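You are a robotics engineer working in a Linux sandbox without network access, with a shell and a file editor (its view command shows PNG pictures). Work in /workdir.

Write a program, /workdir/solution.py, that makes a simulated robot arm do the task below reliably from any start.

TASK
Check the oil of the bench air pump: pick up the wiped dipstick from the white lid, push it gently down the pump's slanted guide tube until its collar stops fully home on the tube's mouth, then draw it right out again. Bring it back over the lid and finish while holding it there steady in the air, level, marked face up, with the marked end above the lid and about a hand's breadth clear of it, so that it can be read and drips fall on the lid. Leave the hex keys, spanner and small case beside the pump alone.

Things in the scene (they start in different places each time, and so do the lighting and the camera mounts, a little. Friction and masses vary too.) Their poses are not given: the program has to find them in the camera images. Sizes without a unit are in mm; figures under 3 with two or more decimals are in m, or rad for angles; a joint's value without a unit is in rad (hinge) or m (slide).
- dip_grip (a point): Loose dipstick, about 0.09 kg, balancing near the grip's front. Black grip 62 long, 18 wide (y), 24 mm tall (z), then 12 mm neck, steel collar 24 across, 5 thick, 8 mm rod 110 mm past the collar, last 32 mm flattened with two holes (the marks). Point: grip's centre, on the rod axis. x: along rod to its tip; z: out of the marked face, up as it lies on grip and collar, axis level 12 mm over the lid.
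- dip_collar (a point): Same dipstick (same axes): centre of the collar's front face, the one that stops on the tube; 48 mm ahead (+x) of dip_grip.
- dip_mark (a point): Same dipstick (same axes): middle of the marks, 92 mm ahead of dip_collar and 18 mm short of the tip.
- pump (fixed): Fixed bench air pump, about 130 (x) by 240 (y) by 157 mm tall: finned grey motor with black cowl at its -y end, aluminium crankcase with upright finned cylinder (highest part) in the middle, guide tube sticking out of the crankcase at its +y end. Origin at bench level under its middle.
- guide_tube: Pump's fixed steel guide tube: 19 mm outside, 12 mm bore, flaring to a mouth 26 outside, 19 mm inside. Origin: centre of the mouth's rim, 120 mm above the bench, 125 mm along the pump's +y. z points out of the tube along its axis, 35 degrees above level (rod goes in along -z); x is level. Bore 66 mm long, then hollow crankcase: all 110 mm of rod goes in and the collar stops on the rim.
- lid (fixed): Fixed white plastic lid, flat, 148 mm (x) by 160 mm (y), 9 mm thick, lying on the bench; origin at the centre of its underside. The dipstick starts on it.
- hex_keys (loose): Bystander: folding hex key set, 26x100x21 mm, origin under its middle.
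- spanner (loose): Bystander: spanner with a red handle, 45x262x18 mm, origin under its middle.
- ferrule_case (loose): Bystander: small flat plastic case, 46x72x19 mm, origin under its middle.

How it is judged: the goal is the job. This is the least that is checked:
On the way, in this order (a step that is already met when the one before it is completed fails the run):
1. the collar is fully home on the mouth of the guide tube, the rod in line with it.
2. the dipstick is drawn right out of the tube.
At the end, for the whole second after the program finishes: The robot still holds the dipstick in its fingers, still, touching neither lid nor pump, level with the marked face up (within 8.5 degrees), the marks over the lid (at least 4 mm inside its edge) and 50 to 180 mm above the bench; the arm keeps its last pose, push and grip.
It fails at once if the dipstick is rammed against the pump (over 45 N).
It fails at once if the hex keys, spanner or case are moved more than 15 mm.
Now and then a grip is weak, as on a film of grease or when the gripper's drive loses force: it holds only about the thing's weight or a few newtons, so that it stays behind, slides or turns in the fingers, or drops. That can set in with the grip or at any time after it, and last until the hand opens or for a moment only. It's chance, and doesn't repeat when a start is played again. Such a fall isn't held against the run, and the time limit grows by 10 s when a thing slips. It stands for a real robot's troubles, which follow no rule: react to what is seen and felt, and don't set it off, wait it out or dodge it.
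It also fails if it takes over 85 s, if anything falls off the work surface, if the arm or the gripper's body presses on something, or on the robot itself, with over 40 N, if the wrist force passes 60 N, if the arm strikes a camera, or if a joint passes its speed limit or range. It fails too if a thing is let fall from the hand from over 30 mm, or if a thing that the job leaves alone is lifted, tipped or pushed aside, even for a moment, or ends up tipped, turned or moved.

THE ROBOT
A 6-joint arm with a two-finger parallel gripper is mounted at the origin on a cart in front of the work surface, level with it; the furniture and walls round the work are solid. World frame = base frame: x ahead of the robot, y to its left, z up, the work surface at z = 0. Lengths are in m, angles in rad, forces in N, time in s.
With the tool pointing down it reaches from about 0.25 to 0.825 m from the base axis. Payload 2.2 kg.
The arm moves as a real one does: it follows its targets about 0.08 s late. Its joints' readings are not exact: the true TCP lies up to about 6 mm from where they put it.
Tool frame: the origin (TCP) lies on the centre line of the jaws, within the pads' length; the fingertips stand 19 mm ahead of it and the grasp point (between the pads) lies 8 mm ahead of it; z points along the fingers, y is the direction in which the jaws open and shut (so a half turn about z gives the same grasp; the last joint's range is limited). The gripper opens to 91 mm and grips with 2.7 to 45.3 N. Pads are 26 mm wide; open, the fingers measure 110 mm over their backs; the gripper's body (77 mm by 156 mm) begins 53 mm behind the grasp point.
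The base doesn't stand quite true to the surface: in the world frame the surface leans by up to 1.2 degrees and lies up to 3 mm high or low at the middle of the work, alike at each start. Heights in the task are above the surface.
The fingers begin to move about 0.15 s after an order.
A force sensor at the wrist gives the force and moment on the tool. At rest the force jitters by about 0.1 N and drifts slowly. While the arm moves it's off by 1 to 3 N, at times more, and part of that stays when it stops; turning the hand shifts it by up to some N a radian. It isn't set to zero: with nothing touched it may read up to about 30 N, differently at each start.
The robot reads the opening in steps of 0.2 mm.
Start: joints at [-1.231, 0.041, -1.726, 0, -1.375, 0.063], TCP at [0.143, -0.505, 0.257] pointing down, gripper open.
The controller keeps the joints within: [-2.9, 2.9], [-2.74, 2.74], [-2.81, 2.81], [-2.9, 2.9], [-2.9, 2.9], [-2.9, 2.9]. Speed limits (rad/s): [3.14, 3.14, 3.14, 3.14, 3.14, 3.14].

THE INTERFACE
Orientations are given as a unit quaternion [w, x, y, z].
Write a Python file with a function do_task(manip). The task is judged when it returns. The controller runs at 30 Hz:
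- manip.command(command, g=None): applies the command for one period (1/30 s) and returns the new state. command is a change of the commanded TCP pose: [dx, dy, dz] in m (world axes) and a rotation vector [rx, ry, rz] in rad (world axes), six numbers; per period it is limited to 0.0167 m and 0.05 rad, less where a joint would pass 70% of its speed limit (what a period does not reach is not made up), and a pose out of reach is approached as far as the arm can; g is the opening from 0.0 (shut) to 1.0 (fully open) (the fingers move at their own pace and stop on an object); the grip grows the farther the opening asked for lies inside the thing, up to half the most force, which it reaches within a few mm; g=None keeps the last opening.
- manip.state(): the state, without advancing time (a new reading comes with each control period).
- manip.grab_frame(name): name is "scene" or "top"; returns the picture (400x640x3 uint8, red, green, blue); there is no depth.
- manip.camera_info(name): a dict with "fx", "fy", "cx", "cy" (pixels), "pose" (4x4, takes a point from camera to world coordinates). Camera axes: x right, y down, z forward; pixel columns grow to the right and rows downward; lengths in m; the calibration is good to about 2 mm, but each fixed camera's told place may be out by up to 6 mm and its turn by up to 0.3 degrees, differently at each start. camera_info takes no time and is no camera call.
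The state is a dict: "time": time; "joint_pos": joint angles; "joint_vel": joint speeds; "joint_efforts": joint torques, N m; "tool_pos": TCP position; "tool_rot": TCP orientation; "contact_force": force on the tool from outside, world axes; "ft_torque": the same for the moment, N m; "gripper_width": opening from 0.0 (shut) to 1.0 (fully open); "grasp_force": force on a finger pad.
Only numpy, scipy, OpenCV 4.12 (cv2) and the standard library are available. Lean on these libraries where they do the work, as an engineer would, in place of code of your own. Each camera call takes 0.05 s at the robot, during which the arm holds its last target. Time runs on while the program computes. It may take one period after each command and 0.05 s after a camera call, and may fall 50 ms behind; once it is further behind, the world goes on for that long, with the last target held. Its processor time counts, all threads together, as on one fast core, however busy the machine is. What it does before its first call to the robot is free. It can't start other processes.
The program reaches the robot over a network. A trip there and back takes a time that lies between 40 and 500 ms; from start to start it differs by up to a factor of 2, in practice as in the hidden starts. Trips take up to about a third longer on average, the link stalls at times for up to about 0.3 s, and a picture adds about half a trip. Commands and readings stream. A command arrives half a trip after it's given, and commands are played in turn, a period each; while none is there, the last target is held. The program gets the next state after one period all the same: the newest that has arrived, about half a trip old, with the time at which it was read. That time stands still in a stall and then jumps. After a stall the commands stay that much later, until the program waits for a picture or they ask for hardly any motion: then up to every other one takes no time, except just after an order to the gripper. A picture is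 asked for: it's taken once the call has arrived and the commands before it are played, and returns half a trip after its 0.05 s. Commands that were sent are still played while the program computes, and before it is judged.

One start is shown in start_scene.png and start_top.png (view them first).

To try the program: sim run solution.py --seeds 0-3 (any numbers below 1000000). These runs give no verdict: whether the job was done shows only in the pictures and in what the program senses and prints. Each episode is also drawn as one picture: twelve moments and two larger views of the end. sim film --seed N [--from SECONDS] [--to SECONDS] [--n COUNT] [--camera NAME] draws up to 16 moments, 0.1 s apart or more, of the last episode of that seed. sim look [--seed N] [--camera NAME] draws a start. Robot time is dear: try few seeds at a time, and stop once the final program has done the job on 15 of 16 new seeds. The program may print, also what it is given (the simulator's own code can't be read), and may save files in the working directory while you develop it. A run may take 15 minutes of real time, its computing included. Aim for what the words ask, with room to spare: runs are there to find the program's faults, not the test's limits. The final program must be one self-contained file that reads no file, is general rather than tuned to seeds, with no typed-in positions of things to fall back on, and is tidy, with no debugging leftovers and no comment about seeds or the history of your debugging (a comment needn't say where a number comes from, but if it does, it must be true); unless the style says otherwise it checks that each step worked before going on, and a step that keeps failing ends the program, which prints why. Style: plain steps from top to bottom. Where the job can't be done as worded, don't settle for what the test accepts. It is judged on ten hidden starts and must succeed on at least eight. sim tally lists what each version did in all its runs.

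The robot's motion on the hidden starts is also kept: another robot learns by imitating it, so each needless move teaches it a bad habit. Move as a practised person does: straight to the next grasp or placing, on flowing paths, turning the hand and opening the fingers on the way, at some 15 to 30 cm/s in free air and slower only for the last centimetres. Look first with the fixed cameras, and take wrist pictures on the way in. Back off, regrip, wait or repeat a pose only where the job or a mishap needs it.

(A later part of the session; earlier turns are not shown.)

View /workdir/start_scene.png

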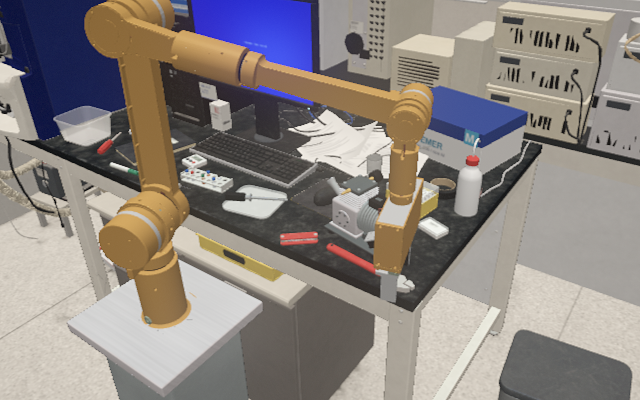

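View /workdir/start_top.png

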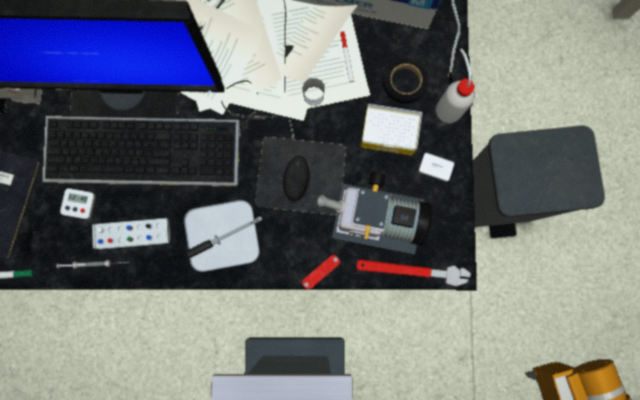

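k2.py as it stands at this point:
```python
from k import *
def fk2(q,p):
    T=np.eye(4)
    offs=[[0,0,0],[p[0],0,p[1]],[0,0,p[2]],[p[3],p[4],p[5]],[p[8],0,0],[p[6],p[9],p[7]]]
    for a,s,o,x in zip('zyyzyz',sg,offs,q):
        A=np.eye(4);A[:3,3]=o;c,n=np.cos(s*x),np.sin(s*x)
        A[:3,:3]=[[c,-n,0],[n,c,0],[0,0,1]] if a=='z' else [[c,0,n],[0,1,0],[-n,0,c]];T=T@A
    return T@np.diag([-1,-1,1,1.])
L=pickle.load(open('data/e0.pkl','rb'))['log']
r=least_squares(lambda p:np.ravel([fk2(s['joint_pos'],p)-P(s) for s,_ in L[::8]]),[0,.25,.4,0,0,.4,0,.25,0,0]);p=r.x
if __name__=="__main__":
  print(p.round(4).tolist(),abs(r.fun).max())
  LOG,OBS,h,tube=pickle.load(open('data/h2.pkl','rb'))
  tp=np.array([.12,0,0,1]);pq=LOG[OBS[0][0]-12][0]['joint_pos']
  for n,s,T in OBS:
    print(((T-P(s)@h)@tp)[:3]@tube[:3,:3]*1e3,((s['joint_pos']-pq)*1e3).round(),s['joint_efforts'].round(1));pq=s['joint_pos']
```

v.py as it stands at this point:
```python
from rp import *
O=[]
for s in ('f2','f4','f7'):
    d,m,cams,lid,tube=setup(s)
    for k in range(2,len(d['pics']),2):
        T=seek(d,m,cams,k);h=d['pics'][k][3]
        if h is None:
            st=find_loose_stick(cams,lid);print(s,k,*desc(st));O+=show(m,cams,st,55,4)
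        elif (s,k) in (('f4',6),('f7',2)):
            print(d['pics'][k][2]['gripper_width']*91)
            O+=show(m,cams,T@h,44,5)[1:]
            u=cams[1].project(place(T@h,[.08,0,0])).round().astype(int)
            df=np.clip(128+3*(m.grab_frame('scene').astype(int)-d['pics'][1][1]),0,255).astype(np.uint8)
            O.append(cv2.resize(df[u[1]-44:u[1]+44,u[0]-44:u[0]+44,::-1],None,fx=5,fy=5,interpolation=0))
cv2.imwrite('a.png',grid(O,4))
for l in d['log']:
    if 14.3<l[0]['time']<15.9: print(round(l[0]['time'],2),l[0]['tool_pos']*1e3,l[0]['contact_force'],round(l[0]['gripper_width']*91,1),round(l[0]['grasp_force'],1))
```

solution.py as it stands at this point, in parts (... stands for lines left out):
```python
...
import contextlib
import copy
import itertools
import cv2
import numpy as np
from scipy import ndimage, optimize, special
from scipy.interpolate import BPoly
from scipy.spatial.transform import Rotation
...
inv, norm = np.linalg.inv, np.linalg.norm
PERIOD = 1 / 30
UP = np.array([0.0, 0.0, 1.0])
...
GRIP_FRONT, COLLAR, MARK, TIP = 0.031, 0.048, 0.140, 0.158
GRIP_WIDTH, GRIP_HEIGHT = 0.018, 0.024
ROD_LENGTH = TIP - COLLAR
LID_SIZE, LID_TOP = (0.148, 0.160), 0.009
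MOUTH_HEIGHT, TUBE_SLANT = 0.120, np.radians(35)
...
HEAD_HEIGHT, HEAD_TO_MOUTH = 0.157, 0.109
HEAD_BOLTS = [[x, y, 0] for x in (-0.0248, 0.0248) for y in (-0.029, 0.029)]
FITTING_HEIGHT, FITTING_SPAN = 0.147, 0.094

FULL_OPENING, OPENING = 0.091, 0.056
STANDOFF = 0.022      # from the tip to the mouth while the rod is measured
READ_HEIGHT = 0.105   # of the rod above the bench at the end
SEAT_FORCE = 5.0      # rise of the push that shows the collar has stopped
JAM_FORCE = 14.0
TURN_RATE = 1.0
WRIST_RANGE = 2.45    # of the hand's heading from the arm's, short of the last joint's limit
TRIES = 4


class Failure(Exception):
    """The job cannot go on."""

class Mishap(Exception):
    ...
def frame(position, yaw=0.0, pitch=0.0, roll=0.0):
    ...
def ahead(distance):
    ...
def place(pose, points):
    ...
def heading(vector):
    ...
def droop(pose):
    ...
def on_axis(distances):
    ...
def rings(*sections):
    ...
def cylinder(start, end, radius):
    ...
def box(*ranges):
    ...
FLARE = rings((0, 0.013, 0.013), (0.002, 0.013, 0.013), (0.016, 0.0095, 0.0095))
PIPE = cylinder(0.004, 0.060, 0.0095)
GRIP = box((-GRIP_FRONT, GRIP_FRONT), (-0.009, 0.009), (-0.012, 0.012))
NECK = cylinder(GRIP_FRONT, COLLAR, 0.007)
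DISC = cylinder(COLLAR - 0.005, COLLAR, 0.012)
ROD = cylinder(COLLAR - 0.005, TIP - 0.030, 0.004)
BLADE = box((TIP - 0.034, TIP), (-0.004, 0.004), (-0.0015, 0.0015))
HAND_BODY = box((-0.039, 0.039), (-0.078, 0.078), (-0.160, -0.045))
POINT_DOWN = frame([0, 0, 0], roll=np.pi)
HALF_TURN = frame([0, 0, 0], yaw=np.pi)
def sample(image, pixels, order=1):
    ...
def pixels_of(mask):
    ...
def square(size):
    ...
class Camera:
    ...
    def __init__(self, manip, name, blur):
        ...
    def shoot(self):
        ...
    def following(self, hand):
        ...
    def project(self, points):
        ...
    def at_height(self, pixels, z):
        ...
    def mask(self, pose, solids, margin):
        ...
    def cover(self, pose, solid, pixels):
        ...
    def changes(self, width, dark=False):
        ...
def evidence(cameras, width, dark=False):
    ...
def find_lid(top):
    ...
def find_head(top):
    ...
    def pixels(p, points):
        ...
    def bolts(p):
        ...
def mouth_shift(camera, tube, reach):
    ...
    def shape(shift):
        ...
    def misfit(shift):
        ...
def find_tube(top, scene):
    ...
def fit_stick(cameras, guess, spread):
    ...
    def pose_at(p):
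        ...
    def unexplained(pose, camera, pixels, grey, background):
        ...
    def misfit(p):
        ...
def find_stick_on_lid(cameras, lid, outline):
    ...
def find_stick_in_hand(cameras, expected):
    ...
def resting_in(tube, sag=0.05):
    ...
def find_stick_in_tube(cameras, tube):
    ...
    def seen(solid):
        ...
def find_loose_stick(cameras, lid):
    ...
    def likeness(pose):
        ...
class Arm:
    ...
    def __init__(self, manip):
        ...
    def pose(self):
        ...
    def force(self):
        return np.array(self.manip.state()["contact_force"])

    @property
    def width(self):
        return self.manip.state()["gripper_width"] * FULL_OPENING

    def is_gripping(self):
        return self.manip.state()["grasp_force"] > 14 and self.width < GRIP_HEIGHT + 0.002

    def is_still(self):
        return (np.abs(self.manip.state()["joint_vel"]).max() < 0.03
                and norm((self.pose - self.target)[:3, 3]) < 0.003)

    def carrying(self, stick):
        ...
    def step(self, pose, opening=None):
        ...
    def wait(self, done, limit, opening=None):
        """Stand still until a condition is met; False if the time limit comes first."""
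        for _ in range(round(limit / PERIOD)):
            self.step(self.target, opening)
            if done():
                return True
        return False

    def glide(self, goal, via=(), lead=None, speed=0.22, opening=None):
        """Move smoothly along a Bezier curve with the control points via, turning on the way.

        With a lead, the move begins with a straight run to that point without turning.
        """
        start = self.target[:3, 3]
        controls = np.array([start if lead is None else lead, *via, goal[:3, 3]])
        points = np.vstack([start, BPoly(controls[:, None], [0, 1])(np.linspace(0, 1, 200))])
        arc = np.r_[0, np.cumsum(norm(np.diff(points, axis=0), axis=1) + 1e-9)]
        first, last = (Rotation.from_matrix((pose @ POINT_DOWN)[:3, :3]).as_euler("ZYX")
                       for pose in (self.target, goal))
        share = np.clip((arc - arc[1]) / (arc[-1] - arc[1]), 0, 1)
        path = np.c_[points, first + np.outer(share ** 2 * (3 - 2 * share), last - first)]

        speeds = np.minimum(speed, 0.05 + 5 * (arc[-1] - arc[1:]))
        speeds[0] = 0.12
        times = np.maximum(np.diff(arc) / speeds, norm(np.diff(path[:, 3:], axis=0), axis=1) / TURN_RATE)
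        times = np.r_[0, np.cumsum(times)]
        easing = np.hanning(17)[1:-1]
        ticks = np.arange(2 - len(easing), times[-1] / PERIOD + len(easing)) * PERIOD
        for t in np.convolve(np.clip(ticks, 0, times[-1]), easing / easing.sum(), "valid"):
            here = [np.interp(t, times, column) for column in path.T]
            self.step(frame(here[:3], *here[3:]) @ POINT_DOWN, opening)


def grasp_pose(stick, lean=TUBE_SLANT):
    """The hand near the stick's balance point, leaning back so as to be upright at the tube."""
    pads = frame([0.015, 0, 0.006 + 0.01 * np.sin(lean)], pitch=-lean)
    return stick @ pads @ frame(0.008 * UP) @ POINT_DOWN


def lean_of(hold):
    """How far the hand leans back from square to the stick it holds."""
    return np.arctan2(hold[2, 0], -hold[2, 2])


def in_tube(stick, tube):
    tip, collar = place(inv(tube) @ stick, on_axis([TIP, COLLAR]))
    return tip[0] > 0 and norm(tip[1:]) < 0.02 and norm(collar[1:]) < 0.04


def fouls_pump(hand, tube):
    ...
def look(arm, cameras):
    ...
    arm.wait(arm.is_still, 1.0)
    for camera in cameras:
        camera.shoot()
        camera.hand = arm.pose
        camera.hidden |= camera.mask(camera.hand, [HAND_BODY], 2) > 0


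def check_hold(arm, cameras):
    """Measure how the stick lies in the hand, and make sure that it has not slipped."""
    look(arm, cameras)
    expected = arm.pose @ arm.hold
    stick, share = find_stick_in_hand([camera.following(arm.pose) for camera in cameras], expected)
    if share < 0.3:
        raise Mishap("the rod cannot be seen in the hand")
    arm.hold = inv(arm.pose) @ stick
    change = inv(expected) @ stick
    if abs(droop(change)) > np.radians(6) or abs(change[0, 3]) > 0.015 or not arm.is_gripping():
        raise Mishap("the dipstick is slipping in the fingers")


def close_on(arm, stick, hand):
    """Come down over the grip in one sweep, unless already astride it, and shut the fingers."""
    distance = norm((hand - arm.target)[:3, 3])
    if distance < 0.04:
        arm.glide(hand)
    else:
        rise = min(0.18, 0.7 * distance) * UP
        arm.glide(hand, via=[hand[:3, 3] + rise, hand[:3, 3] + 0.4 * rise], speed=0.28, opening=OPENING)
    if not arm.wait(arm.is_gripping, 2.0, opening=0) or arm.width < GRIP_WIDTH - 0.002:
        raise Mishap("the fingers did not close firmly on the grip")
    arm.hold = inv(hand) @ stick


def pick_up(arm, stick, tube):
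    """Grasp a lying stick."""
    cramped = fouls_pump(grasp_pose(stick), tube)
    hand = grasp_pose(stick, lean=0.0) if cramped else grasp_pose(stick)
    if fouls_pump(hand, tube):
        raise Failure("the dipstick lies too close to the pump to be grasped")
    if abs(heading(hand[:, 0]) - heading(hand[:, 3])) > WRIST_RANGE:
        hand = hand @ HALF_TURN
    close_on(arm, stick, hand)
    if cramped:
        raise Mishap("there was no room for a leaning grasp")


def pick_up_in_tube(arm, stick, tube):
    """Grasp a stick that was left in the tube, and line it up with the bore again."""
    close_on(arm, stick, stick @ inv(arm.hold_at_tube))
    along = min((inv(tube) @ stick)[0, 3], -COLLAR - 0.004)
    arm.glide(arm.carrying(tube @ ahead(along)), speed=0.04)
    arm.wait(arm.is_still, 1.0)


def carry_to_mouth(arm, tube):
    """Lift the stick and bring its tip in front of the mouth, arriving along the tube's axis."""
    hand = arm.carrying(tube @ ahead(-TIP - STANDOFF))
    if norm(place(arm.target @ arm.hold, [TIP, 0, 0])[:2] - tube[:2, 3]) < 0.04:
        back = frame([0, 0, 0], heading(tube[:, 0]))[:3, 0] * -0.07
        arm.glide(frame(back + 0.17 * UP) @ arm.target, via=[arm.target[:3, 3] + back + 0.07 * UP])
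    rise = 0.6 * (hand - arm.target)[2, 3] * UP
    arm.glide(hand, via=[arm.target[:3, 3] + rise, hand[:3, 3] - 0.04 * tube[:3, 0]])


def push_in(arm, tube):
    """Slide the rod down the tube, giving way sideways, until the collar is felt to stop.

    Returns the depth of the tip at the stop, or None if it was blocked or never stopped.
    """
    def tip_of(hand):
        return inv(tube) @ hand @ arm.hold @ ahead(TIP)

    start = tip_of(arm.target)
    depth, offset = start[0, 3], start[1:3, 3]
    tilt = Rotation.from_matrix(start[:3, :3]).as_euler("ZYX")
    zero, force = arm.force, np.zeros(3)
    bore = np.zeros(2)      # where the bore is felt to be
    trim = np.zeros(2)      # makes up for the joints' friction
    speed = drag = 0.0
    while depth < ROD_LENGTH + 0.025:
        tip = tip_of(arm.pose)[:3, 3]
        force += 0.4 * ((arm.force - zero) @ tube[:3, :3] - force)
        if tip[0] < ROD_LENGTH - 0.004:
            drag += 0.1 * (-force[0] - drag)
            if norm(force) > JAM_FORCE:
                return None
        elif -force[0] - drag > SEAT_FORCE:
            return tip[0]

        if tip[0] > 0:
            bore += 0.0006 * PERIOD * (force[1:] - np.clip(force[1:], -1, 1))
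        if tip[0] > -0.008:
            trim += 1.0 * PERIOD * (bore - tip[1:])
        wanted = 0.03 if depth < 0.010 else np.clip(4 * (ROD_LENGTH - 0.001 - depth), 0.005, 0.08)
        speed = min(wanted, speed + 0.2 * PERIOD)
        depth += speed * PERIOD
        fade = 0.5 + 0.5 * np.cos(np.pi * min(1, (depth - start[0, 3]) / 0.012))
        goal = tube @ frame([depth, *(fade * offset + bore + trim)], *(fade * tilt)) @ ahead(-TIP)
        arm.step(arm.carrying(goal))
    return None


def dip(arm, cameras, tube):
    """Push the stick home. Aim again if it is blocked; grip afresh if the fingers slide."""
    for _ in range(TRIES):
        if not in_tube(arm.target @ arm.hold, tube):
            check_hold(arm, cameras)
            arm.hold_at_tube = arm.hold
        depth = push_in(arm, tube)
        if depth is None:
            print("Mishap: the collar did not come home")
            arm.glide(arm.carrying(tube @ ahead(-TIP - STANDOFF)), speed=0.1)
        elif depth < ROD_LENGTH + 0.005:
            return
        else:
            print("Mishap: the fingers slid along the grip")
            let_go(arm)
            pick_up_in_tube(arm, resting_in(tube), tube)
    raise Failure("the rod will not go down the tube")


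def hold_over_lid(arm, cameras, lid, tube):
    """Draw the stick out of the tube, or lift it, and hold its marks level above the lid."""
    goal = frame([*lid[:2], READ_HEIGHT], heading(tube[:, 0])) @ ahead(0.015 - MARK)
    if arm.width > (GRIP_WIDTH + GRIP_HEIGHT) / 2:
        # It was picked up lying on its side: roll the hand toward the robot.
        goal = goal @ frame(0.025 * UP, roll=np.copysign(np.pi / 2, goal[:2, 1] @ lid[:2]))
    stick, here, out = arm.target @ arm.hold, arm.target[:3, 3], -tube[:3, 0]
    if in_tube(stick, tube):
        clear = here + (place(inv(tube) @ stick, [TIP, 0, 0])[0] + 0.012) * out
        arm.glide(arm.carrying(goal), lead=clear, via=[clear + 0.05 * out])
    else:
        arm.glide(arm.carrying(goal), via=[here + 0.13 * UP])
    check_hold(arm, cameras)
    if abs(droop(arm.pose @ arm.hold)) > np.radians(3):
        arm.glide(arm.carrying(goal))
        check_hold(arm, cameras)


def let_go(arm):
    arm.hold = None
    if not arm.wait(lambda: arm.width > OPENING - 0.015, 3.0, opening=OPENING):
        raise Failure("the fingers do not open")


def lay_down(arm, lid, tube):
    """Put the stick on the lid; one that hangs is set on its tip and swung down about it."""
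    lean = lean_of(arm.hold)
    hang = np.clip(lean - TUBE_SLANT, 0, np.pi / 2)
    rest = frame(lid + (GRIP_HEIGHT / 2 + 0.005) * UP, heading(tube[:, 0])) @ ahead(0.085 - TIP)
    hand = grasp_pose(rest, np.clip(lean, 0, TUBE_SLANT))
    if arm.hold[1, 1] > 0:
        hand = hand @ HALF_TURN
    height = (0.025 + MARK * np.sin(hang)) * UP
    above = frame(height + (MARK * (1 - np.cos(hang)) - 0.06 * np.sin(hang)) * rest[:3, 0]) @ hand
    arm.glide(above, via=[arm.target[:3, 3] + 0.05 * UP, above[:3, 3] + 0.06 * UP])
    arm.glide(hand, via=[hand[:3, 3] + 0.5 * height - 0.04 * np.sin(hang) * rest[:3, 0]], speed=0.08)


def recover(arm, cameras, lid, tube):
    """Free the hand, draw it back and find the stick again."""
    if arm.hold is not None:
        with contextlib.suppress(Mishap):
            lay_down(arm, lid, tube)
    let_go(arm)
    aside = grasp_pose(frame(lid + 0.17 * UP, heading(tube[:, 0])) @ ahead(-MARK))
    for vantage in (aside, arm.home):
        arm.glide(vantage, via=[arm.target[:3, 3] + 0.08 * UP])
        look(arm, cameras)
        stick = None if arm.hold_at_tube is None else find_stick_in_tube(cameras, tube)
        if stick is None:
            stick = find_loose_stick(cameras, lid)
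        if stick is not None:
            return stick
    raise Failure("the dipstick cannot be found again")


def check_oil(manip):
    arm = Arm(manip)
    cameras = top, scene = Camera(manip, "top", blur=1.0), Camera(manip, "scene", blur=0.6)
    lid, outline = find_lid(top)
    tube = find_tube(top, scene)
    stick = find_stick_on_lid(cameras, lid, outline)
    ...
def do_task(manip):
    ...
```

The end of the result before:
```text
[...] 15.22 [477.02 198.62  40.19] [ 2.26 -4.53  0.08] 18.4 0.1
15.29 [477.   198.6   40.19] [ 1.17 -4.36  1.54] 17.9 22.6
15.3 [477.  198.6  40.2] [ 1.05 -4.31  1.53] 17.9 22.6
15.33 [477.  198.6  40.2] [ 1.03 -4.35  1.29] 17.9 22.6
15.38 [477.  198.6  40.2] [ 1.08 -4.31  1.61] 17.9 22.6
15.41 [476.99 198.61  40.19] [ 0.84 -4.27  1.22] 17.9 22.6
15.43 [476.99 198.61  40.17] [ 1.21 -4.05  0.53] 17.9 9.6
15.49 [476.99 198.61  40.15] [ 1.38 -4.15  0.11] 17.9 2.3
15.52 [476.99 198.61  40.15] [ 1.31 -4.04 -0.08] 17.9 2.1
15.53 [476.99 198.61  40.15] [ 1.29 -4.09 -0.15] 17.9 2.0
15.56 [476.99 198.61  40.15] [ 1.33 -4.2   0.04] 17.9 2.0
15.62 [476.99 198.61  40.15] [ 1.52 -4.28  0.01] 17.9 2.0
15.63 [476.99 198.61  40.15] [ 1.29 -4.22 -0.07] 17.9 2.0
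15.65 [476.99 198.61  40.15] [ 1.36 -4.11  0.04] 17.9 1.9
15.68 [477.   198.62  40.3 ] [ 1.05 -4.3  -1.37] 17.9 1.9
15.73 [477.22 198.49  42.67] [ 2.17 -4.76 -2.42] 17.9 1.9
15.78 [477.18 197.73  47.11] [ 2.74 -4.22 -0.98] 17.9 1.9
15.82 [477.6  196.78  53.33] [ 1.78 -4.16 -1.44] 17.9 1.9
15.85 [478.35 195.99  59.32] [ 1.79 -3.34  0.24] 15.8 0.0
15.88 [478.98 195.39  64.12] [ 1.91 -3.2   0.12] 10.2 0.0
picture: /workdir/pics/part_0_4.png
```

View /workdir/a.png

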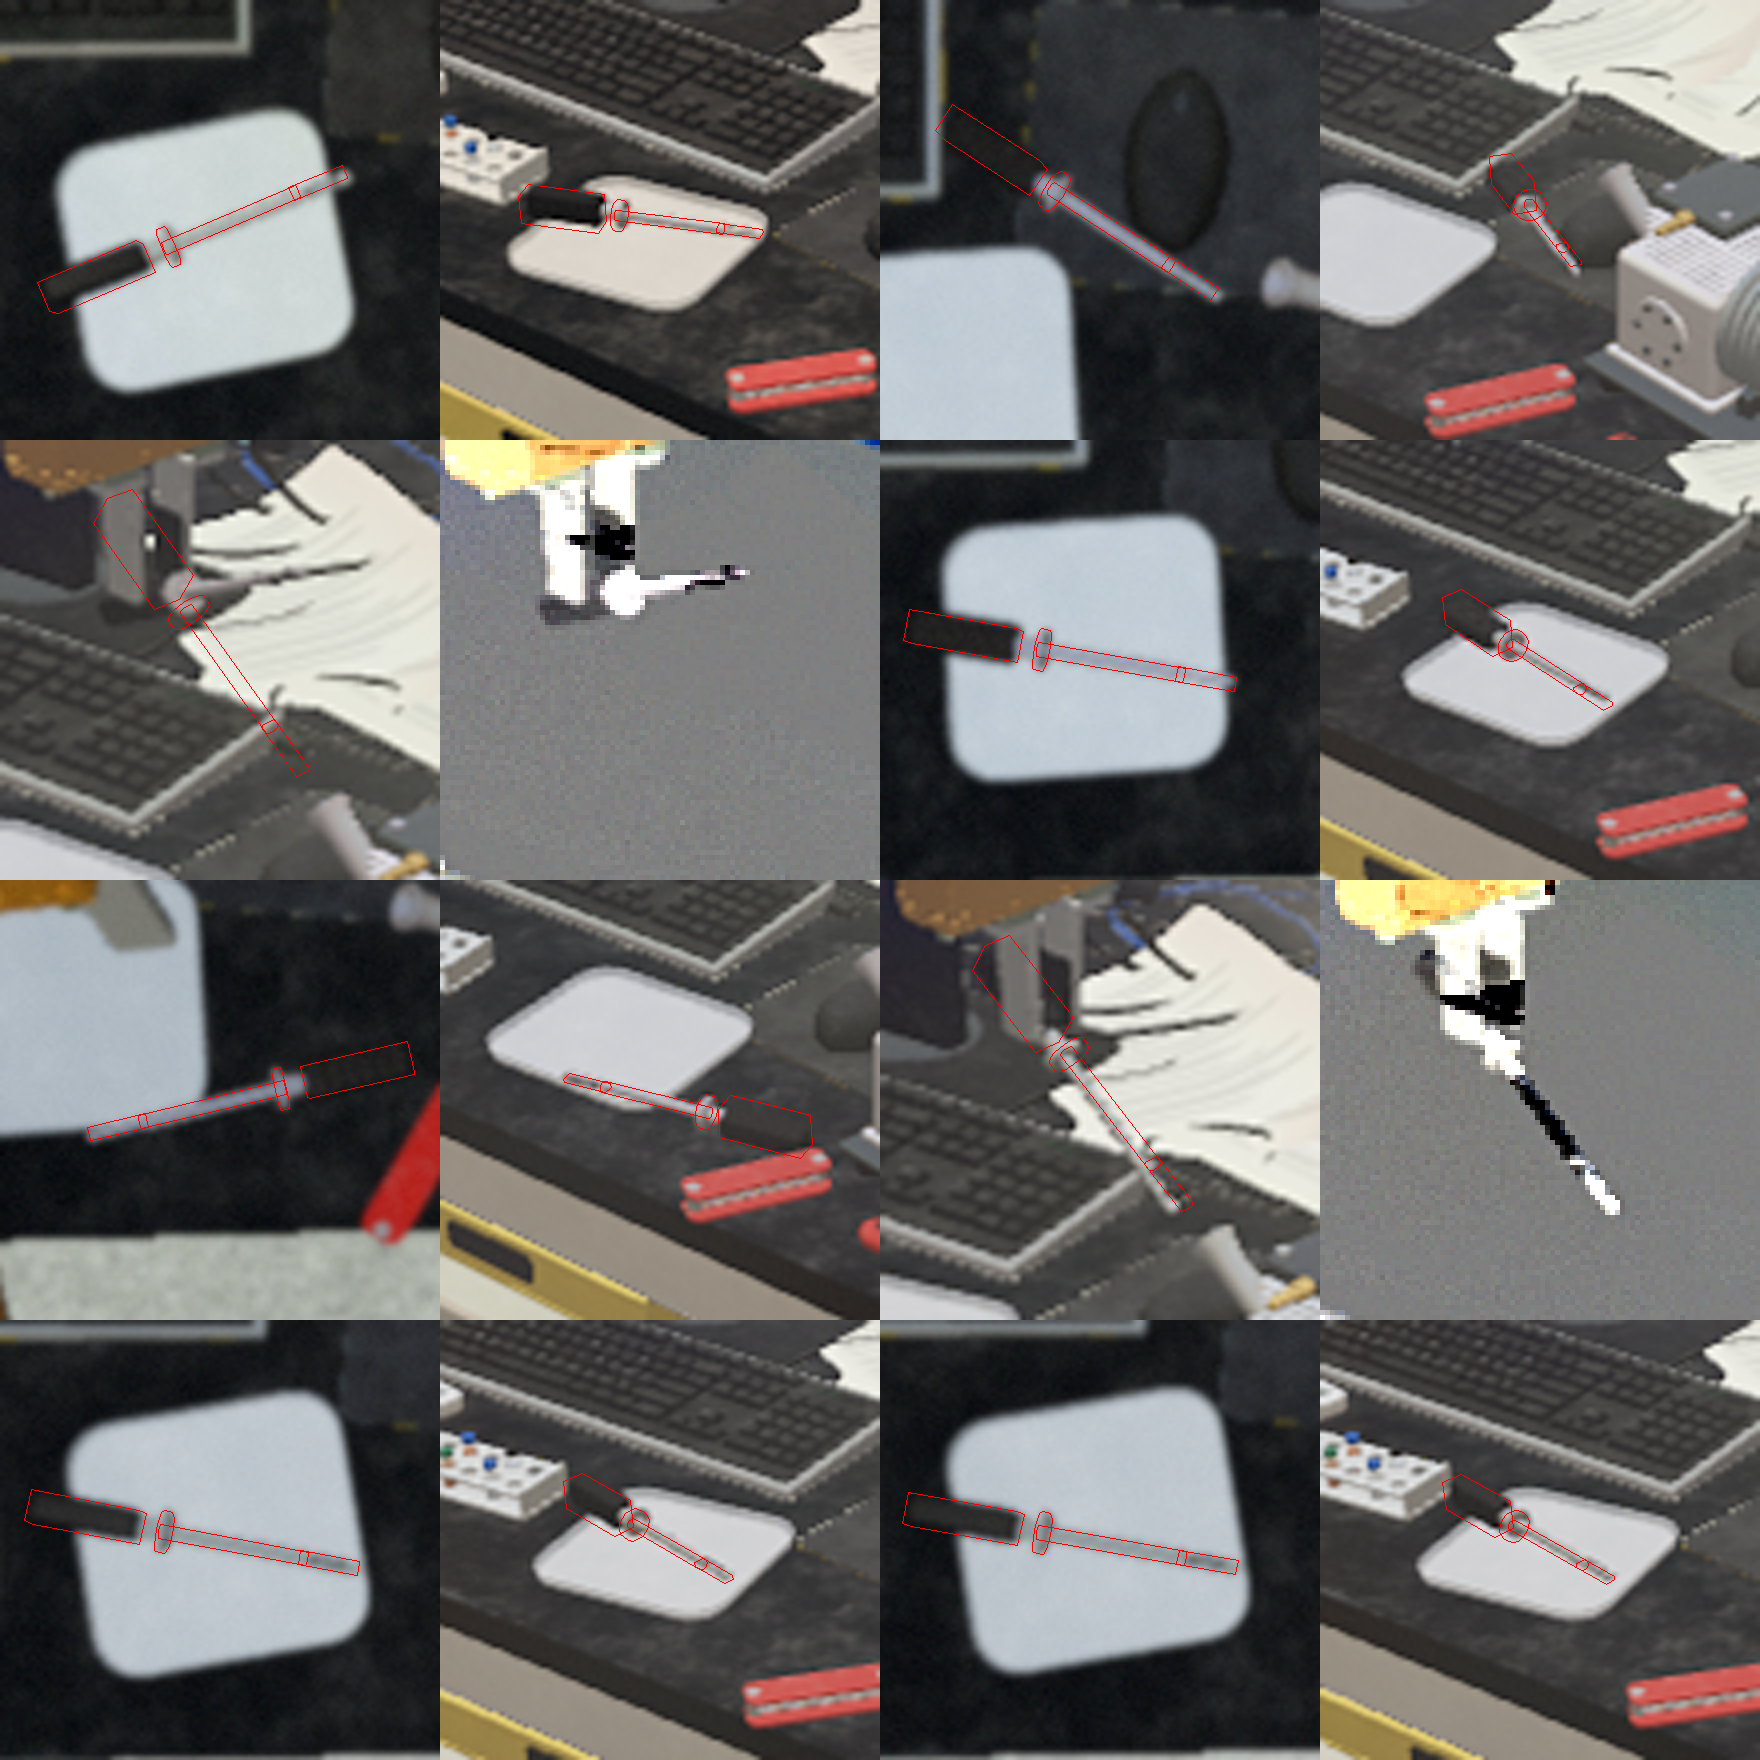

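```bash
cd /workdir; sim film --seed 4 --from 13.9 --to 17.2 --n 12
cat > v.py <<'E'
from k2 import *
import solution as S
d=pickle.load(open('data/rf4.pkl','rb'))
for l in d['log'][::2]:
    if 13.9<l[0]['time']<16.6 or 25.1<l[0]['time']<25.9 or 33<l[0]['time']<36 and int(l[0]['time']*15)%4==0: print(round(l[0]['time'],2),l[0]['tool_pos']*1e3,l[0]['contact_force'],round(l[0]['gripper_width']*91,1),round(l[0]['grasp_force'],1),l[0]['joint_pos'])
E
python3 v.py
```

```bash
cd /workdir; cp $(ls -t pics/part* | head -1) b.png
```

View /workdir/b.png

```text
picture: /workdir/pics/part_1_4.png
13.94 [600.66  73.72  54.4 ] [-4.94  2.04 -2.66] 56.0 0.0 [ 0.35  0.84 -1.26 -0.4  -1.68  2.62]
13.99 [600.75  73.89  47.26] [-4.61  2.9  -1.38] 56.0 0.0 [ 0.35  0.85 -1.26 -0.4  -1.67  2.63]
14.07 [601.12  74.4   39.67] [-3.73  3.79 -2.07] 56.0 0.0 [ 0.35  0.86 -1.26 -0.4  -1.66  2.63]
14.14 [601.49  74.68  36.34] [-4.1   3.22 -1.55] 56.0 0.0 [ 0.35  0.87 -1.26 -0.39 -1.66  2.63]
14.21 [601.77  74.87  34.51] [-4.57  2.51 -1.25] 56.0 0.0 [ 0.35  0.87 -1.26 -0.39 -1.65  2.64]
14.28 [601.94  75.01  33.62] [-4.79  2.6  -1.61] 56.0 0.0 [ 0.35  0.87 -1.26 -0.39 -1.65  2.64]
14.34 [602.04  75.09  33.24] [-4.88  2.49 -1.54] 56.0 0.0 [ 0.35  0.87 -1.26 -0.39 -1.65  2.64]
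14.4 [602.08  75.04  33.09] [-4.43  2.43 -1.36] 56.0 0.0 [ 0.35  0.87 -1.26 -0.39 -1.65  2.64]
14.47 [602.12  74.78  32.95] [-4.6   2.34 -0.89] 56.0 0.0 [ 0.35  0.87 -1.26 -0.39 -1.65  2.64]
14.53 [602.12  74.65  32.83] [-4.5   2.61 -0.86] 54.8 0.0 [ 0.35  0.87 -1.26 -0.39 -1.65  2.64]
14.61 [602.09  74.57  32.67] [-4.53  2.54 -1.04] 48.4 0.0 [ 0.35  0.87 -1.26 -0.39 -1.65  2.64]
14.67 [602.07  74.54  32.57] [-4.49  2.83 -1.24] 42.3 0.0 [ 0.35  0.87 -1.26 -0.39 -1.65  2.64]
14.73 [602.07  74.5   32.5 ] [-4.63  2.5  -0.97] 35.0 0.2 [ 0.35  0.87 -1.26 -0.39 -1.65  2.64]
14.8 [602.06  74.47  32.46] [-4.3   2.33 -0.96] 27.6 0.1 [ 0.35  0.87 -1.26 -0.39 -1.65  2.64]
14.86 [602.04  74.48  32.44] [-4.74  2.82 -0.67] 23.8 22.5 [ 0.35  0.87 -1.26 -0.39 -1.65  2.64]
14.94 [602.04  74.48  32.44] [-4.82  2.68 -0.72] 23.8 22.5 [ 0.35  0.87 -1.26 -0.39 -1.65  2.64]
14.99 [602.03  74.48  32.43] [-4.78  2.86 -0.65] 23.8 22.5 [ 0.35  0.87 -1.26 -0.39 -1.65  2.64]
15.06 [602.04  74.48  32.44] [-4.86  2.82 -0.69] 23.8 22.5 [ 0.35  0.87 -1.26 -0.39 -1.65  2.64]
15.14 [602.23  74.58  32.51] [-4.4   2.62 -2.75] 23.8 22.5 [ 0.35  0.87 -1.26 -0.39 -1.65  2.64]
15.2 [602.86  75.22  32.88] [-4.67  2.23 -2.7 ] 23.8 22.5 [ 0.35  0.87 -1.26 -0.39 -1.65  2.64]
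15.27 [603.84  76.9   35.18] [-4.57  1.51 -2.43] 23.8 22.5 [ 0.35  0.87 -1.25 -0.39 -1.66  2.64]
15.33 [604.05  80.12  40.75] [ -2.44 -13.48  -6.2 ] 23.8 22.7 [ 0.36  0.87 -1.24 -0.39 -1.67  2.64]
15.4 [604.73  82.96  48.47] [ -4.2  -19.9   -2.29] 24.1 22.6 [ 0.36  0.87 -1.23 -0.39 -1.7   2.64]
15.47 [607.08  88.71  59.64] [ -4.04 -13.65  -0.18] 24.6 22.2 [ 0.37  0.87 -1.21 -0.39 -1.72  2.64]
15.54 [609.29  99.95  70.  ] [-4.31 -3.69 -4.12] 23.8 22.3 [ 0.38  0.87 -1.19 -0.38 -1.74  2.64]
15.59 [610.08 108.16  79.06] [-4.1   0.74 -3.13] 23.4 22.3 [ 0.39  0.86 -1.17 -0.37 -1.76  2.64]
15.67 [611.58 118.02  93.85] [-4.09  2.08 -3.21] 23.1 22.3 [ 0.4   0.86 -1.15 -0.37 -1.79  2.64]
15.71 [612.35 122.6  102.27] [-4.79  1.41 -2.33] 23.1 22.3 [ 0.4   0.85 -1.14 -0.37 -1.8   2.63]
15.8 [613.81 130.23 121.3 ] [-5.33  3.27 -2.94] 23.1 22.3 [ 0.41  0.84 -1.11 -0.37 -1.84  2.63]
15.86 [614.56 133.91 133.6 ] [-3.86  1.38 -2.77] 23.1 22.3 [ 0.42  0.84 -1.1  -0.36 -1.86  2.62]
15.93 [615.25 137.67 149.58] [-3.97  2.86 -2.78] 23.1 22.3 [ 0.42  0.83 -1.08 -0.36 -1.88  2.62]
15.98 [615.65 139.61 159.7 ] [-5.18  1.65 -2.88] 23.1 22.3 [ 0.42  0.82 -1.07 -0.36 -1.9   2.61]
16.07 [615.71 141.76 174.84] [-6.37  2.37 -2.03] 23.1 22.3 [ 0.42  0.81 -1.05 -0.36 -1.92  2.6 ]
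16.14 [615.69 142.92 185.82] [-4.59  2.88 -1.71] 23.1 22.3 [ 0.43  0.8  -1.04 -0.37 -1.94  2.6 ]
16.21 [615.88 143.04 191.46] [-5.69  2.96 -2.11] 23.1 22.3 [ 0.43  0.8  -1.04 -0.37 -1.95  2.59]
16.27 [615.54 143.05 195.57] [-4.87  2.35 -2.37] 23.1 22.3 [ 0.43  0.8  -1.04 -0.37 -1.95  2.59]
16.34 [615.46 143.12 198.63] [-4.81  2.52 -2.66] 23.1 22.3 [ 0.43  0.79 -1.03 -0.37 -1.96  2.59]
16.41 [615.47 143.21 200.48] [-4.92  2.7  -2.27] 23.1 22.3 [ 0.43  0.79 -1.03 -0.37 -1.96  2.59]
16.45 [615.45 143.26 201.12] [-4.66  2.76 -2.03] 23.1 22.3 [ 0.43  0.79 -1.03 -0.37 -1.96  2.59]
16.54 [615.4  143.32 201.64] [-4.57  2.45 -2.27] 23.1 22.3 [ 0.43  0.79 -1.03 -0.37 -1.96  2.59]
25.12 [479.77 172.95  40.69] [-5.12  1.54 -1.13] 56.0 0.0 [ 0.62  0.53 -1.73 -0.41 -1.38  2.58]
25.2 [479.73 172.79  40.56] [-5.1   1.74 -1.31] 54.8 0.0 [ 0.62  0.53 -1.73 -0.41 -1.38  2.58]
25.27 [479.68 172.69  40.44] [-5.12  1.78 -1.33] 49.2 0.0 [ 0.62  0.53 -1.73 -0.41 -1.38  2.58]
25.33 [479.63 172.62  40.33] [-5.27  1.55 -1.39] 42.3 0.0 [ 0.62  0.53 -1.73 -0.41 -1.38  2.58]
25.4 [479.68 172.56  40.29] [-4.97  1.56 -1.45] 35.0 0.1 [ 0.62  0.53 -1.73 -0.41 -1.38  2.58]
25.47 [479.69 172.53  40.27] [-5.21  1.49 -1.09] 27.6 0.1 [ 0.62  0.53 -1.73 -0.41 -1.38  2.58]
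25.52 [479.68 172.52  40.27] [-5.48  1.43 -0.63] 23.9 22.5 [ 0.62  0.53 -1.73 -0.41 -1.38  2.58]
25.6 [479.67 172.52  40.26] [-5.52  1.58 -0.54] 23.9 22.5 [ 0.62  0.53 -1.73 -0.41 -1.38  2.58]
25.66 [479.68 172.52  40.27] [-5.6   1.6  -0.61] 23.9 22.5 [ 0.62  0.53 -1.73 -0.41 -1.38  2.58]
25.73 [479.68 172.52  40.26] [-5.51  1.55 -0.66] 23.9 22.5 [ 0.62  0.53 -1.73 -0.41 -1.38  2.58]
25.8 [479.68 172.52  40.27] [-5.42  1.68 -0.69] 23.9 22.5 [ 0.62  0.53 -1.73 -0.41 -1.38  2.58]
25.87 [479.68 172.52  40.28] [-5.34  1.52 -1.67] 23.9 22.5 [ 0.62  0.53 -1.73 -0.41 -1.38  2.58]
33.08 [543.94  27.1  224.1 ] [-6.61  0.13 -2.54] 23.8 22.6 [ 0.09  0.09 -1.74  0.03 -1.28  1.82]
33.34 [545.56  73.52 237.62] [-5.44  0.93 -1.59] 23.8 22.6 [ 0.21 -0.   -1.82 -0.04 -1.16  2.02]
33.6 [534.95 103.44 227.68] [-7.72  1.76 -3.68] 23.8 22.6 [ 0.37 -0.13 -2.02 -0.29 -0.94  2.4 ]
34.4 [537.11  72.73 275.02] [-7.2  -0.59 -4.97] 23.8 22.6 [ 0.46 -0.29 -2.22 -0.86 -0.84  2.89]
34.67 [531.3   36.45 324.63] [-5.3  -0.35 -4.03] 23.8 22.6 [ 0.44 -0.38 -2.26 -1.   -0.88  2.89]
34.72 [528.79  30.59 333.72] [-5.71  0.51 -5.29] 23.8 22.6 [ 0.44 -0.4  -2.26 -1.02 -0.89  2.89]
34.94 [511.     7.37 372.48] [-5.28  0.68 -4.49] 23.8 22.6 [ 0.46 -0.47 -2.3  -1.15 -0.97  2.89]
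35.48 [487.6   10.31 386.03] [-5.55  0.86 -5.22] 23.8 22.6 [ 0.52 -0.53 -2.34 -1.21 -1.07  2.89]
35.79 [487.25  10.25 386.03] [-5.41  1.05 -5.17] 23.8 22.6 [ 0.53 -0.53 -2.34 -1.21 -1.07  2.89]
```

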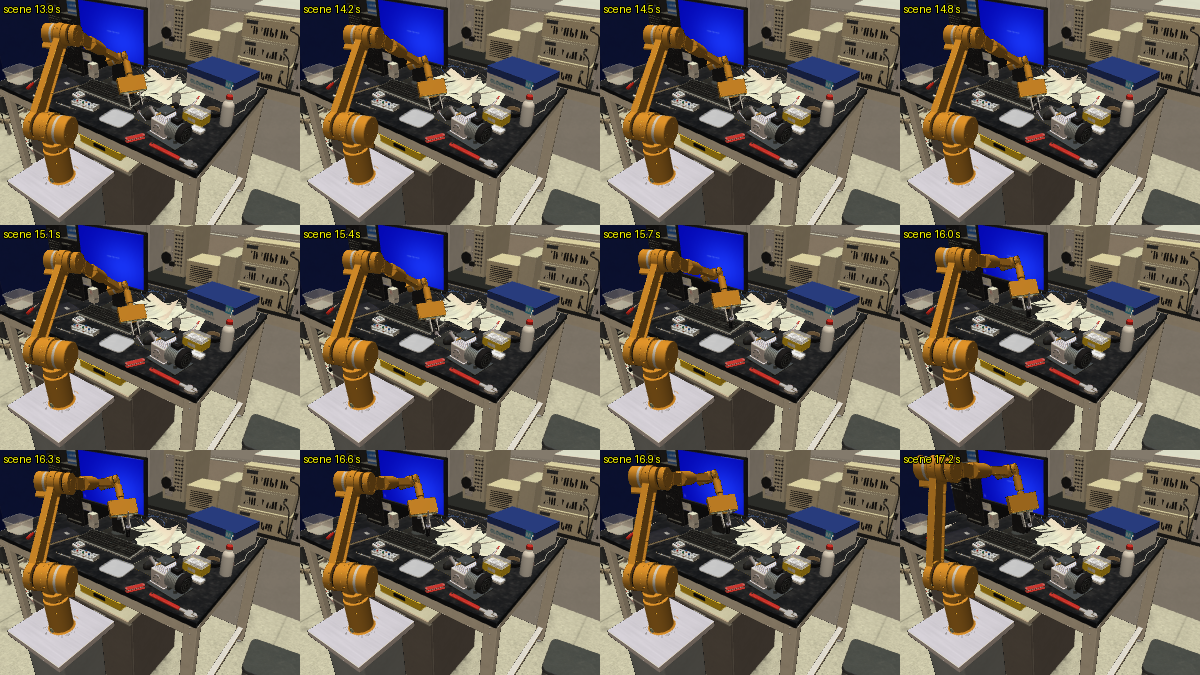

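```bash
cd /workdir; cat > ed.py <<'E'
s=open('solution.py').read()
def R(a,b):
    global s
    assert s.count(a)==1,a
    s=s.replace(a,b)
def B(a,b,new):
    global s
    s=s[:s.index(a)]+new+s[s.index(b):]
R('''    def is_gripping(self):
        return self.manip.state()["grasp_force"] > 14 and self.width < GRIP_HEIGHT + 0.002
''','''    def is_firm(self):
        return self.manip.state()["grasp_force"] > FIRM_GRIP

    def is_sideways(self):
        """Whether the pads span the grip's height, as when it has fallen on its side."""
        return self.width > (GRIP_WIDTH + GRIP_HEIGHT) / 2
''')
R('JAM_FORCE = 14.0\n','JAM_FORCE = 14.0      # short of home, this much means the rod is blocked\nFIRM_GRIP = 19.0      # a sound grip reads about 22.6 N\n')
R('0.01 * np.sin(lean)','0.01 * np.sin(abs(lean))')
R('''    def glide(self, goal, via=(), lead=None, speed=0.22, opening=None):''','''    def glide(self, goal, via=(), lead=None, speed=0.22, opening=None):''')
R('speeds[0] = 0.12','speeds[0] = LEAD_SPEED')
R('TURN_RATE = 1.0\n','LEAD_SPEED = 0.13     # out of the tube, or straight up off the bench\nTURN_RATE = 1.0\n')
B('def check_hold','def push_in','''def check_hold(arm, cameras):
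    """Measure how the stick lies in the hand, and make sure that it has not slipped."""
    look(arm, cameras)
    hand = arm.pose
    expected = hand @ arm.hold
    top, scene = (camera.following(hand) for camera in cameras)
    stick, share = find_stick_in_hand([top, scene], expected)
    if share < MIN_SHARE:
        # A stick that hangs under the hand shows only in the scene picture.
        stick, share = find_stick_in_hand([scene], expected)
        if share >= MIN_SHARE:
            arm.hold = inv(hand) @ stick
        raise Mishap("the rod is not where it should be")
    arm.hold = inv(hand) @ stick
    change = inv(expected) @ stick
    if abs(droop(change)) > np.radians(6) or abs(change[0, 3]) > 0.018:
        raise Mishap("the dipstick has shifted in the fingers")


def let_go(arm):
    arm.hold = None
    if not arm.wait(lambda: arm.width > GRIP_HEIGHT + 0.008, 3.0, opening=OPENING):
        raise Failure("the fingers do not open")


def close_on(arm, stick, hand):
    """Come down over the grip in one sweep, unless already astride it, and shut the fingers."""
    distance = norm((hand - arm.target)[:3, 3])
    rise = min(0.18, 0.7 * distance) * UP
    via = [hand[:3, 3] + rise, hand[:3, 3] + 0.4 * rise] if distance > 0.05 else []
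    arm.glide(hand, via=via, speed=0.28, opening=OPENING)
    for _ in range(2):
        shut = arm.wait(lambda: arm.width < GRIP_HEIGHT + 0.002, 2.0, opening=0)
        firm = arm.wait(arm.is_firm, 0.6)
        if not shut or arm.width < GRIP_WIDTH - 0.002:
            raise Mishap("the fingers missed the grip")
        if firm:
            arm.hold = inv(hand) @ stick
            return
        print("Mishap: the fingers closed weakly")
        let_go(arm)
    raise Mishap("the grip stays weak")


def pick_up(arm, stick, tube):
    """Grasp a lying stick, with whatever lean of the hand the pump leaves room for."""
    leans = [lean for lean in (TUBE_SLANT, 0.0, FORWARD_LEAN)
             if not fouls_pump(grasp_pose(stick, lean), tube)]
    if not leans:
        raise Failure("the dipstick lies too close to the pump to be grasped")
    hand = grasp_pose(stick, leans[0])
    if abs(heading(hand[:, 0]) - heading(hand[:, 3]) - 0.3) > WRIST_RANGE or heading(hand[:, 0]) > 2.3:
        hand = hand @ HALF_TURN
    close_on(arm, stick, hand)
    if norm(place(stick, on_axis(np.linspace(0, TIP, 8)))[:, :2] - tube[:2, 3], axis=1).min() < 0.045:
        lifted = hand[:3, 3] + 0.035 * UP
        away = -0.09 * tube[:3, 0] * [1, 1, 0]
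        arm.glide(frame(away + 0.17 * UP) @ hand, lead=lifted, via=[lifted + away])
    if leans[0] != TUBE_SLANT:
        raise Mishap("there was no room for the proper grasp")


def pick_up_in_tube(arm, stick, tube):
    """Grasp a stick that was left in the tube, and line it up with the bore again."""
    close_on(arm, stick, stick @ inv(arm.hold_at_tube))
    along = min((inv(tube) @ stick)[0, 3], -COLLAR - 0.004)
    arm.glide(arm.carrying(tube @ ahead(along)), speed=0.04)
    arm.wait(arm.is_still, 1.0)


def carry_to_mouth(arm, tube):
    """Lift the stick and bring its tip in front of the mouth, arriving along the tube's axis."""
    hand = arm.carrying(tube @ ahead(-TIP - STANDOFF))
    here, rise = arm.target[:3, 3], (hand - arm.target)[2, 3] * UP
    arm.glide(hand, lead=here + 0.15 * rise, via=[here + 0.65 * rise, hand[:3, 3] - 0.04 * tube[:3, 0]])


''')
B('def dip(','def recover','''def dip(arm, cameras, tube):
    """Push the stick home. Aim again if it is blocked; grip afresh if the grip gives way."""
    for _ in range(TRIES):
        if not in_tube(arm.target @ arm.hold, tube):
            check_hold(arm, cameras)
            arm.hold_at_tube = arm.hold
        depth = push_in(arm, tube)
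        if depth is None:
            print("Mishap: the collar did not come home")
            arm.glide(arm.carrying(tube @ ahead(-TIP - STANDOFF)), speed=0.1)
        elif depth < ROD_LENGTH + 0.005 and arm.is_firm():
            return
        else:
            print("Mishap: the grip gave way in the tube")
            let_go(arm)
            pick_up_in_tube(arm, resting_in(tube), tube)
    raise Failure("the rod will not go down the tube")


def turn_face_up(arm, tube):
    """Give a stick held sideways a quarter turn, changing grip while the tube holds it."""
    hand, hold = arm.carrying(tube @ ahead(-COLLAR - 0.003)), arm.hold
    rod = inv(grasp_pose(np.eye(4)) @ (HALF_TURN if is_flipped(hold) else np.eye(4)))

    def rolled(angle):
        return hand @ rod @ frame([0, 0, 0], roll=angle) @ inv(rod)

    def roll(start, end, shift):
        for t in np.linspace(0, np.pi, round(1.6 * abs(end - start) / TURN_RATE / PERIOD)):
            share = (1 - np.cos(t)) / 2
            arm.step(frame(shift(share) * sag) @ rolled(start + share * (end - start)))

    sag = resting_in(tube)[:3, 3] - (hand @ hold)[:3, 3]
    arm.glide(hand, speed=0.04)
    roll(0, -np.pi / 4, lambda share: 0)
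    let_go(arm)
    roll(-np.pi / 4, np.pi / 4, lambda share: share)
    close_on(arm, arm.target @ hold, arm.target)
    roll(np.pi / 4, 0, lambda share: 1 - share)


def hold_over_lid(arm, cameras, lid, tube):
    """Draw the stick out of the tube, or lift it, and hold its marks level above the lid."""
    goal = frame([*lid[:2], READ_HEIGHT], heading(tube[:, 0])) @ ahead(0.015 - MARK)
    stick, here, out = arm.target @ arm.hold, arm.target[:3, 3], -tube[:3, 0]
    if in_tube(stick, tube):
        clear = here + (place(inv(tube) @ stick, [TIP, 0, 0])[0] + 0.012) * out
        arm.glide(arm.carrying(goal), lead=clear, via=[clear + 0.05 * out])
    else:
        arm.glide(arm.carrying(goal), lead=here + 0.03 * UP, via=[here + 0.09 * UP])
    check_hold(arm, cameras)
    if abs(droop(arm.pose @ arm.hold)) > np.radians(3.5):
        arm.glide(arm.carrying(goal))
        check_hold(arm, cameras)
    if abs(droop(arm.pose @ arm.hold)) > np.radians(5) or arm.is_sideways():
        raise Mishap("the marked face is not level")
    if not arm.is_firm():
        raise Mishap("the grip has gone weak")


def lay_down(arm, lid, tube):
    """Put the stick on the lid; one that hangs is set on its tip and swung down about it."""
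    lean = lean_of(arm.hold)
    hang = np.clip(lean - TUBE_SLANT, 0, np.pi / 2)
    reach = norm(place(arm.hold, [TIP, 0, 0]))
    rest = frame(lid + (GRIP_HEIGHT / 2 + 0.005) * UP, heading(tube[:, 0])) @ ahead(0.08 - reach)
    hand = grasp_pose(rest, np.clip(lean, FORWARD_LEAN, TUBE_SLANT))
    if is_flipped(arm.hold):
        hand = hand @ HALF_TURN
    height, forward = (0.025 + reach * np.sin(hang)) * UP, rest[:3, 0]
    above = frame(height + reach * (1 - np.cos(hang)) * 0.8 * forward) @ hand
    arm.glide(above, via=[arm.target[:3, 3] + 0.06 * UP, above[:3, 3] + 0.06 * UP])
    arm.glide(hand, via=[hand[:3, 3] + 0.6 * height], speed=0.08)


''')
R('''def in_tube(''','''def is_flipped(hold):
    """Whether the hand holds the stick with a half turn about the fingers."""
    return hold[1, 1] > 0


def in_tube(''')
R('TRIES = 4','FORWARD_LEAN = -0.45  # of the hand, for a stick that has fallen next to the pump\nMIN_SHARE = 0.3       # of the change in the picture that a fitted rod must explain\nTRIES = 4')
R('''    if abs(heading(hand[:, 0]) - heading(hand[:, 3]) - 0.3) > WRIST_RANGE or heading(hand[:, 0]) > 2.3:
''','''    if abs(heading(hand[:, 0]) - heading(hand[:, 3])) > WRIST_RANGE:
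''')
open('solution.py','w').write(s)
E
python3 ed.py
cat > ik.py <<'E'
from k2 import *
import solution as S
def ik(T,q):
    for i in range(3):
        A=fk2(q,p);e=lambda B:np.r_[B[:3,3]-A[:3,3],R.from_matrix(B[:3,:3]@A[:3,:3].T).as_rotvec()]
        if i==0: J=np.array([e(fk2(q+1e-5*d,p))/1e-5 for d in np.eye(6)]).T
        q=q+np.linalg.solve(J,e(T))
    return q
class F:
    def __init__(s): s.q=np.array([-1.231,.041,-1.726,0,-1.375,.063]);s.T=fk2(s.q,p);s.w=1;s.Q=[s.q];s.C=[]
    def state(s): return dict(tool_pos=s.T[:3,3].copy(),tool_rot=R.from_matrix(s.T[:3,:3]).as_quat(scalar_first=True),gripper_width=s.w,grasp_force=22,joint_vel=np.zeros(6),contact_force=np.zeros(3))
    def command(s,c,g=None):
        s.T[:3,3]+=c[:3];s.T[:3,:3]=R.from_rotvec(c[3:]).as_matrix()@s.T[:3,:3];s.q=ik(s.T,s.q);s.Q.append(s.q);s.C.append([np.linalg.norm(c[:3]),np.linalg.norm(c[3:])])
        if g is not None:s.w=max(g,18/91)
S.check_hold=lambda *a:0
for x,y,h,th,lx,ly in [(.45,.21,-115,-115,.45,.15),(.47,.15,-122,-115,.5,.15),(.45,.21,-120,-65,.45,.15),(.51,.12,-60,-65,.45,.15),(.45,.21,-120,-115,.5,.07),(.45,.1,0,-90,.47,.1),(.5,.1,150,-90,.47,.1),(.5,.1,179,-90,.47,.1),(.4,.3,170,-90,.47,.1),(.6,.05,-135,-90,.47,.1),(.38,.25,-105,-90,.47,.1)]:
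    m=F();a=S.Arm(m);tube=S.frame([.49-(th+90)*.0024,-.1,.12],np.radians(th),S.TUBE_SLANT);lid=np.array([lx,ly,.009])
    S.pick_up(a,S.frame([x,y,.021],np.radians(h)),tube);q0=m.q[5];S.carry_to_mouth(a,tube);a.glide(a.carrying(tube@S.ahead(-.048)));S.turn_face_up(a,tube);S.hold_over_lid(a,0,lid,tube);q1=m.q[5];S.lay_down(a,lid,tube)
    Q=np.array(m.Q);print(h,th,S.is_flipped(a.hold),abs(Q).max(0),'j6',np.array([q0,q1,m.q[5]]),'j5min',abs(Q[:,4]).min().round(2),'vel',abs(np.diff(Q,axis=0)).max(0)*30,np.max(m.C,0)*[1e3,1e2])
E
python3 ik.py
```

```text
-115 -115 False [1.23 0.71 2.31 0.78 1.88 3.16] j6 [2.76 2.72 2.73] j5min 0.65 vel [1.17 0.81 0.71 1.24 0.9  1.77] [9.33 3.33]
-122 -115 False [1.23 0.71 2.27 0.78 1.88 3.16] j6 [2.76 2.67 2.69] j5min 0.65 vel [1.11 0.8  0.71 1.24 0.9  1.77] [9.33 3.33]
-120 -65 True [1.23 0.57 2.5  0.63 1.62 2.28] j6 [-0.33 -0.84 -0.81] j5min 0.7 vel [0.91 0.96 0.67 0.73 0.62 1.74] [9.33 3.33]
-60 -65 False [1.23 0.56 2.5  0.77 1.61 2.33] j6 [2.13 2.3  2.33] j5min 0.7 vel [1.   0.75 0.52 0.92 0.62 1.16] [9.33 3.33]
-120 -115 True [1.23 0.71 2.24 0.78 1.88 1.71] j6 [-0.33 -0.54 -0.52] j5min 0.65 vel [0.77 0.64 0.71 1.24 0.9  1.77] [9.33 3.33]
0 -90 False [1.23 0.69 2.56 0.99 1.76 2.47] j6 [1.28 2.44 2.47] j5min 0.25 vel [0.89 0.81 0.68 1.41 1.34 1.39] [9.33 3.33]
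150 -90 False [1.23 0.58 2.45 0.51 1.76 2.65] j6 [-2.65  2.44  2.47] j5min 0.46 vel [0.77 0.74 0.68 0.73 0.92 1.48] [9.33 3.33]
179 -90 True [1.23 0.63 2.45 0.5  1.76 2.02] j6 [ 0.18 -0.7  -0.67] j5min 0.46 vel [0.77 0.65 0.68 0.73 0.92 1.46] [9.33 3.33]
170 -90 False [1.23 0.76 2.45 0.51 1.76 2.6 ] j6 [-2.6   2.44  2.47] j5min 0.46 vel [0.77 0.83 0.68 0.73 0.92 1.35] [9.33 3.33]
-135 -90 False [1.23 0.78 2.45 0.5  1.88 2.73] j6 [2.71 2.44 2.47] j5min 0.46 vel [0.89 0.94 1.05 0.73 0.92 1.56] [9.33 3.33]
-105 -90 False [1.23 0.71 2.45 0.5  1.76 2.77] j6 [2.77 2.44 2.47] j5min 0.46 vel [1.35 0.87 0.68 0.73 0.92 1.65] [9.33 3.33]
```

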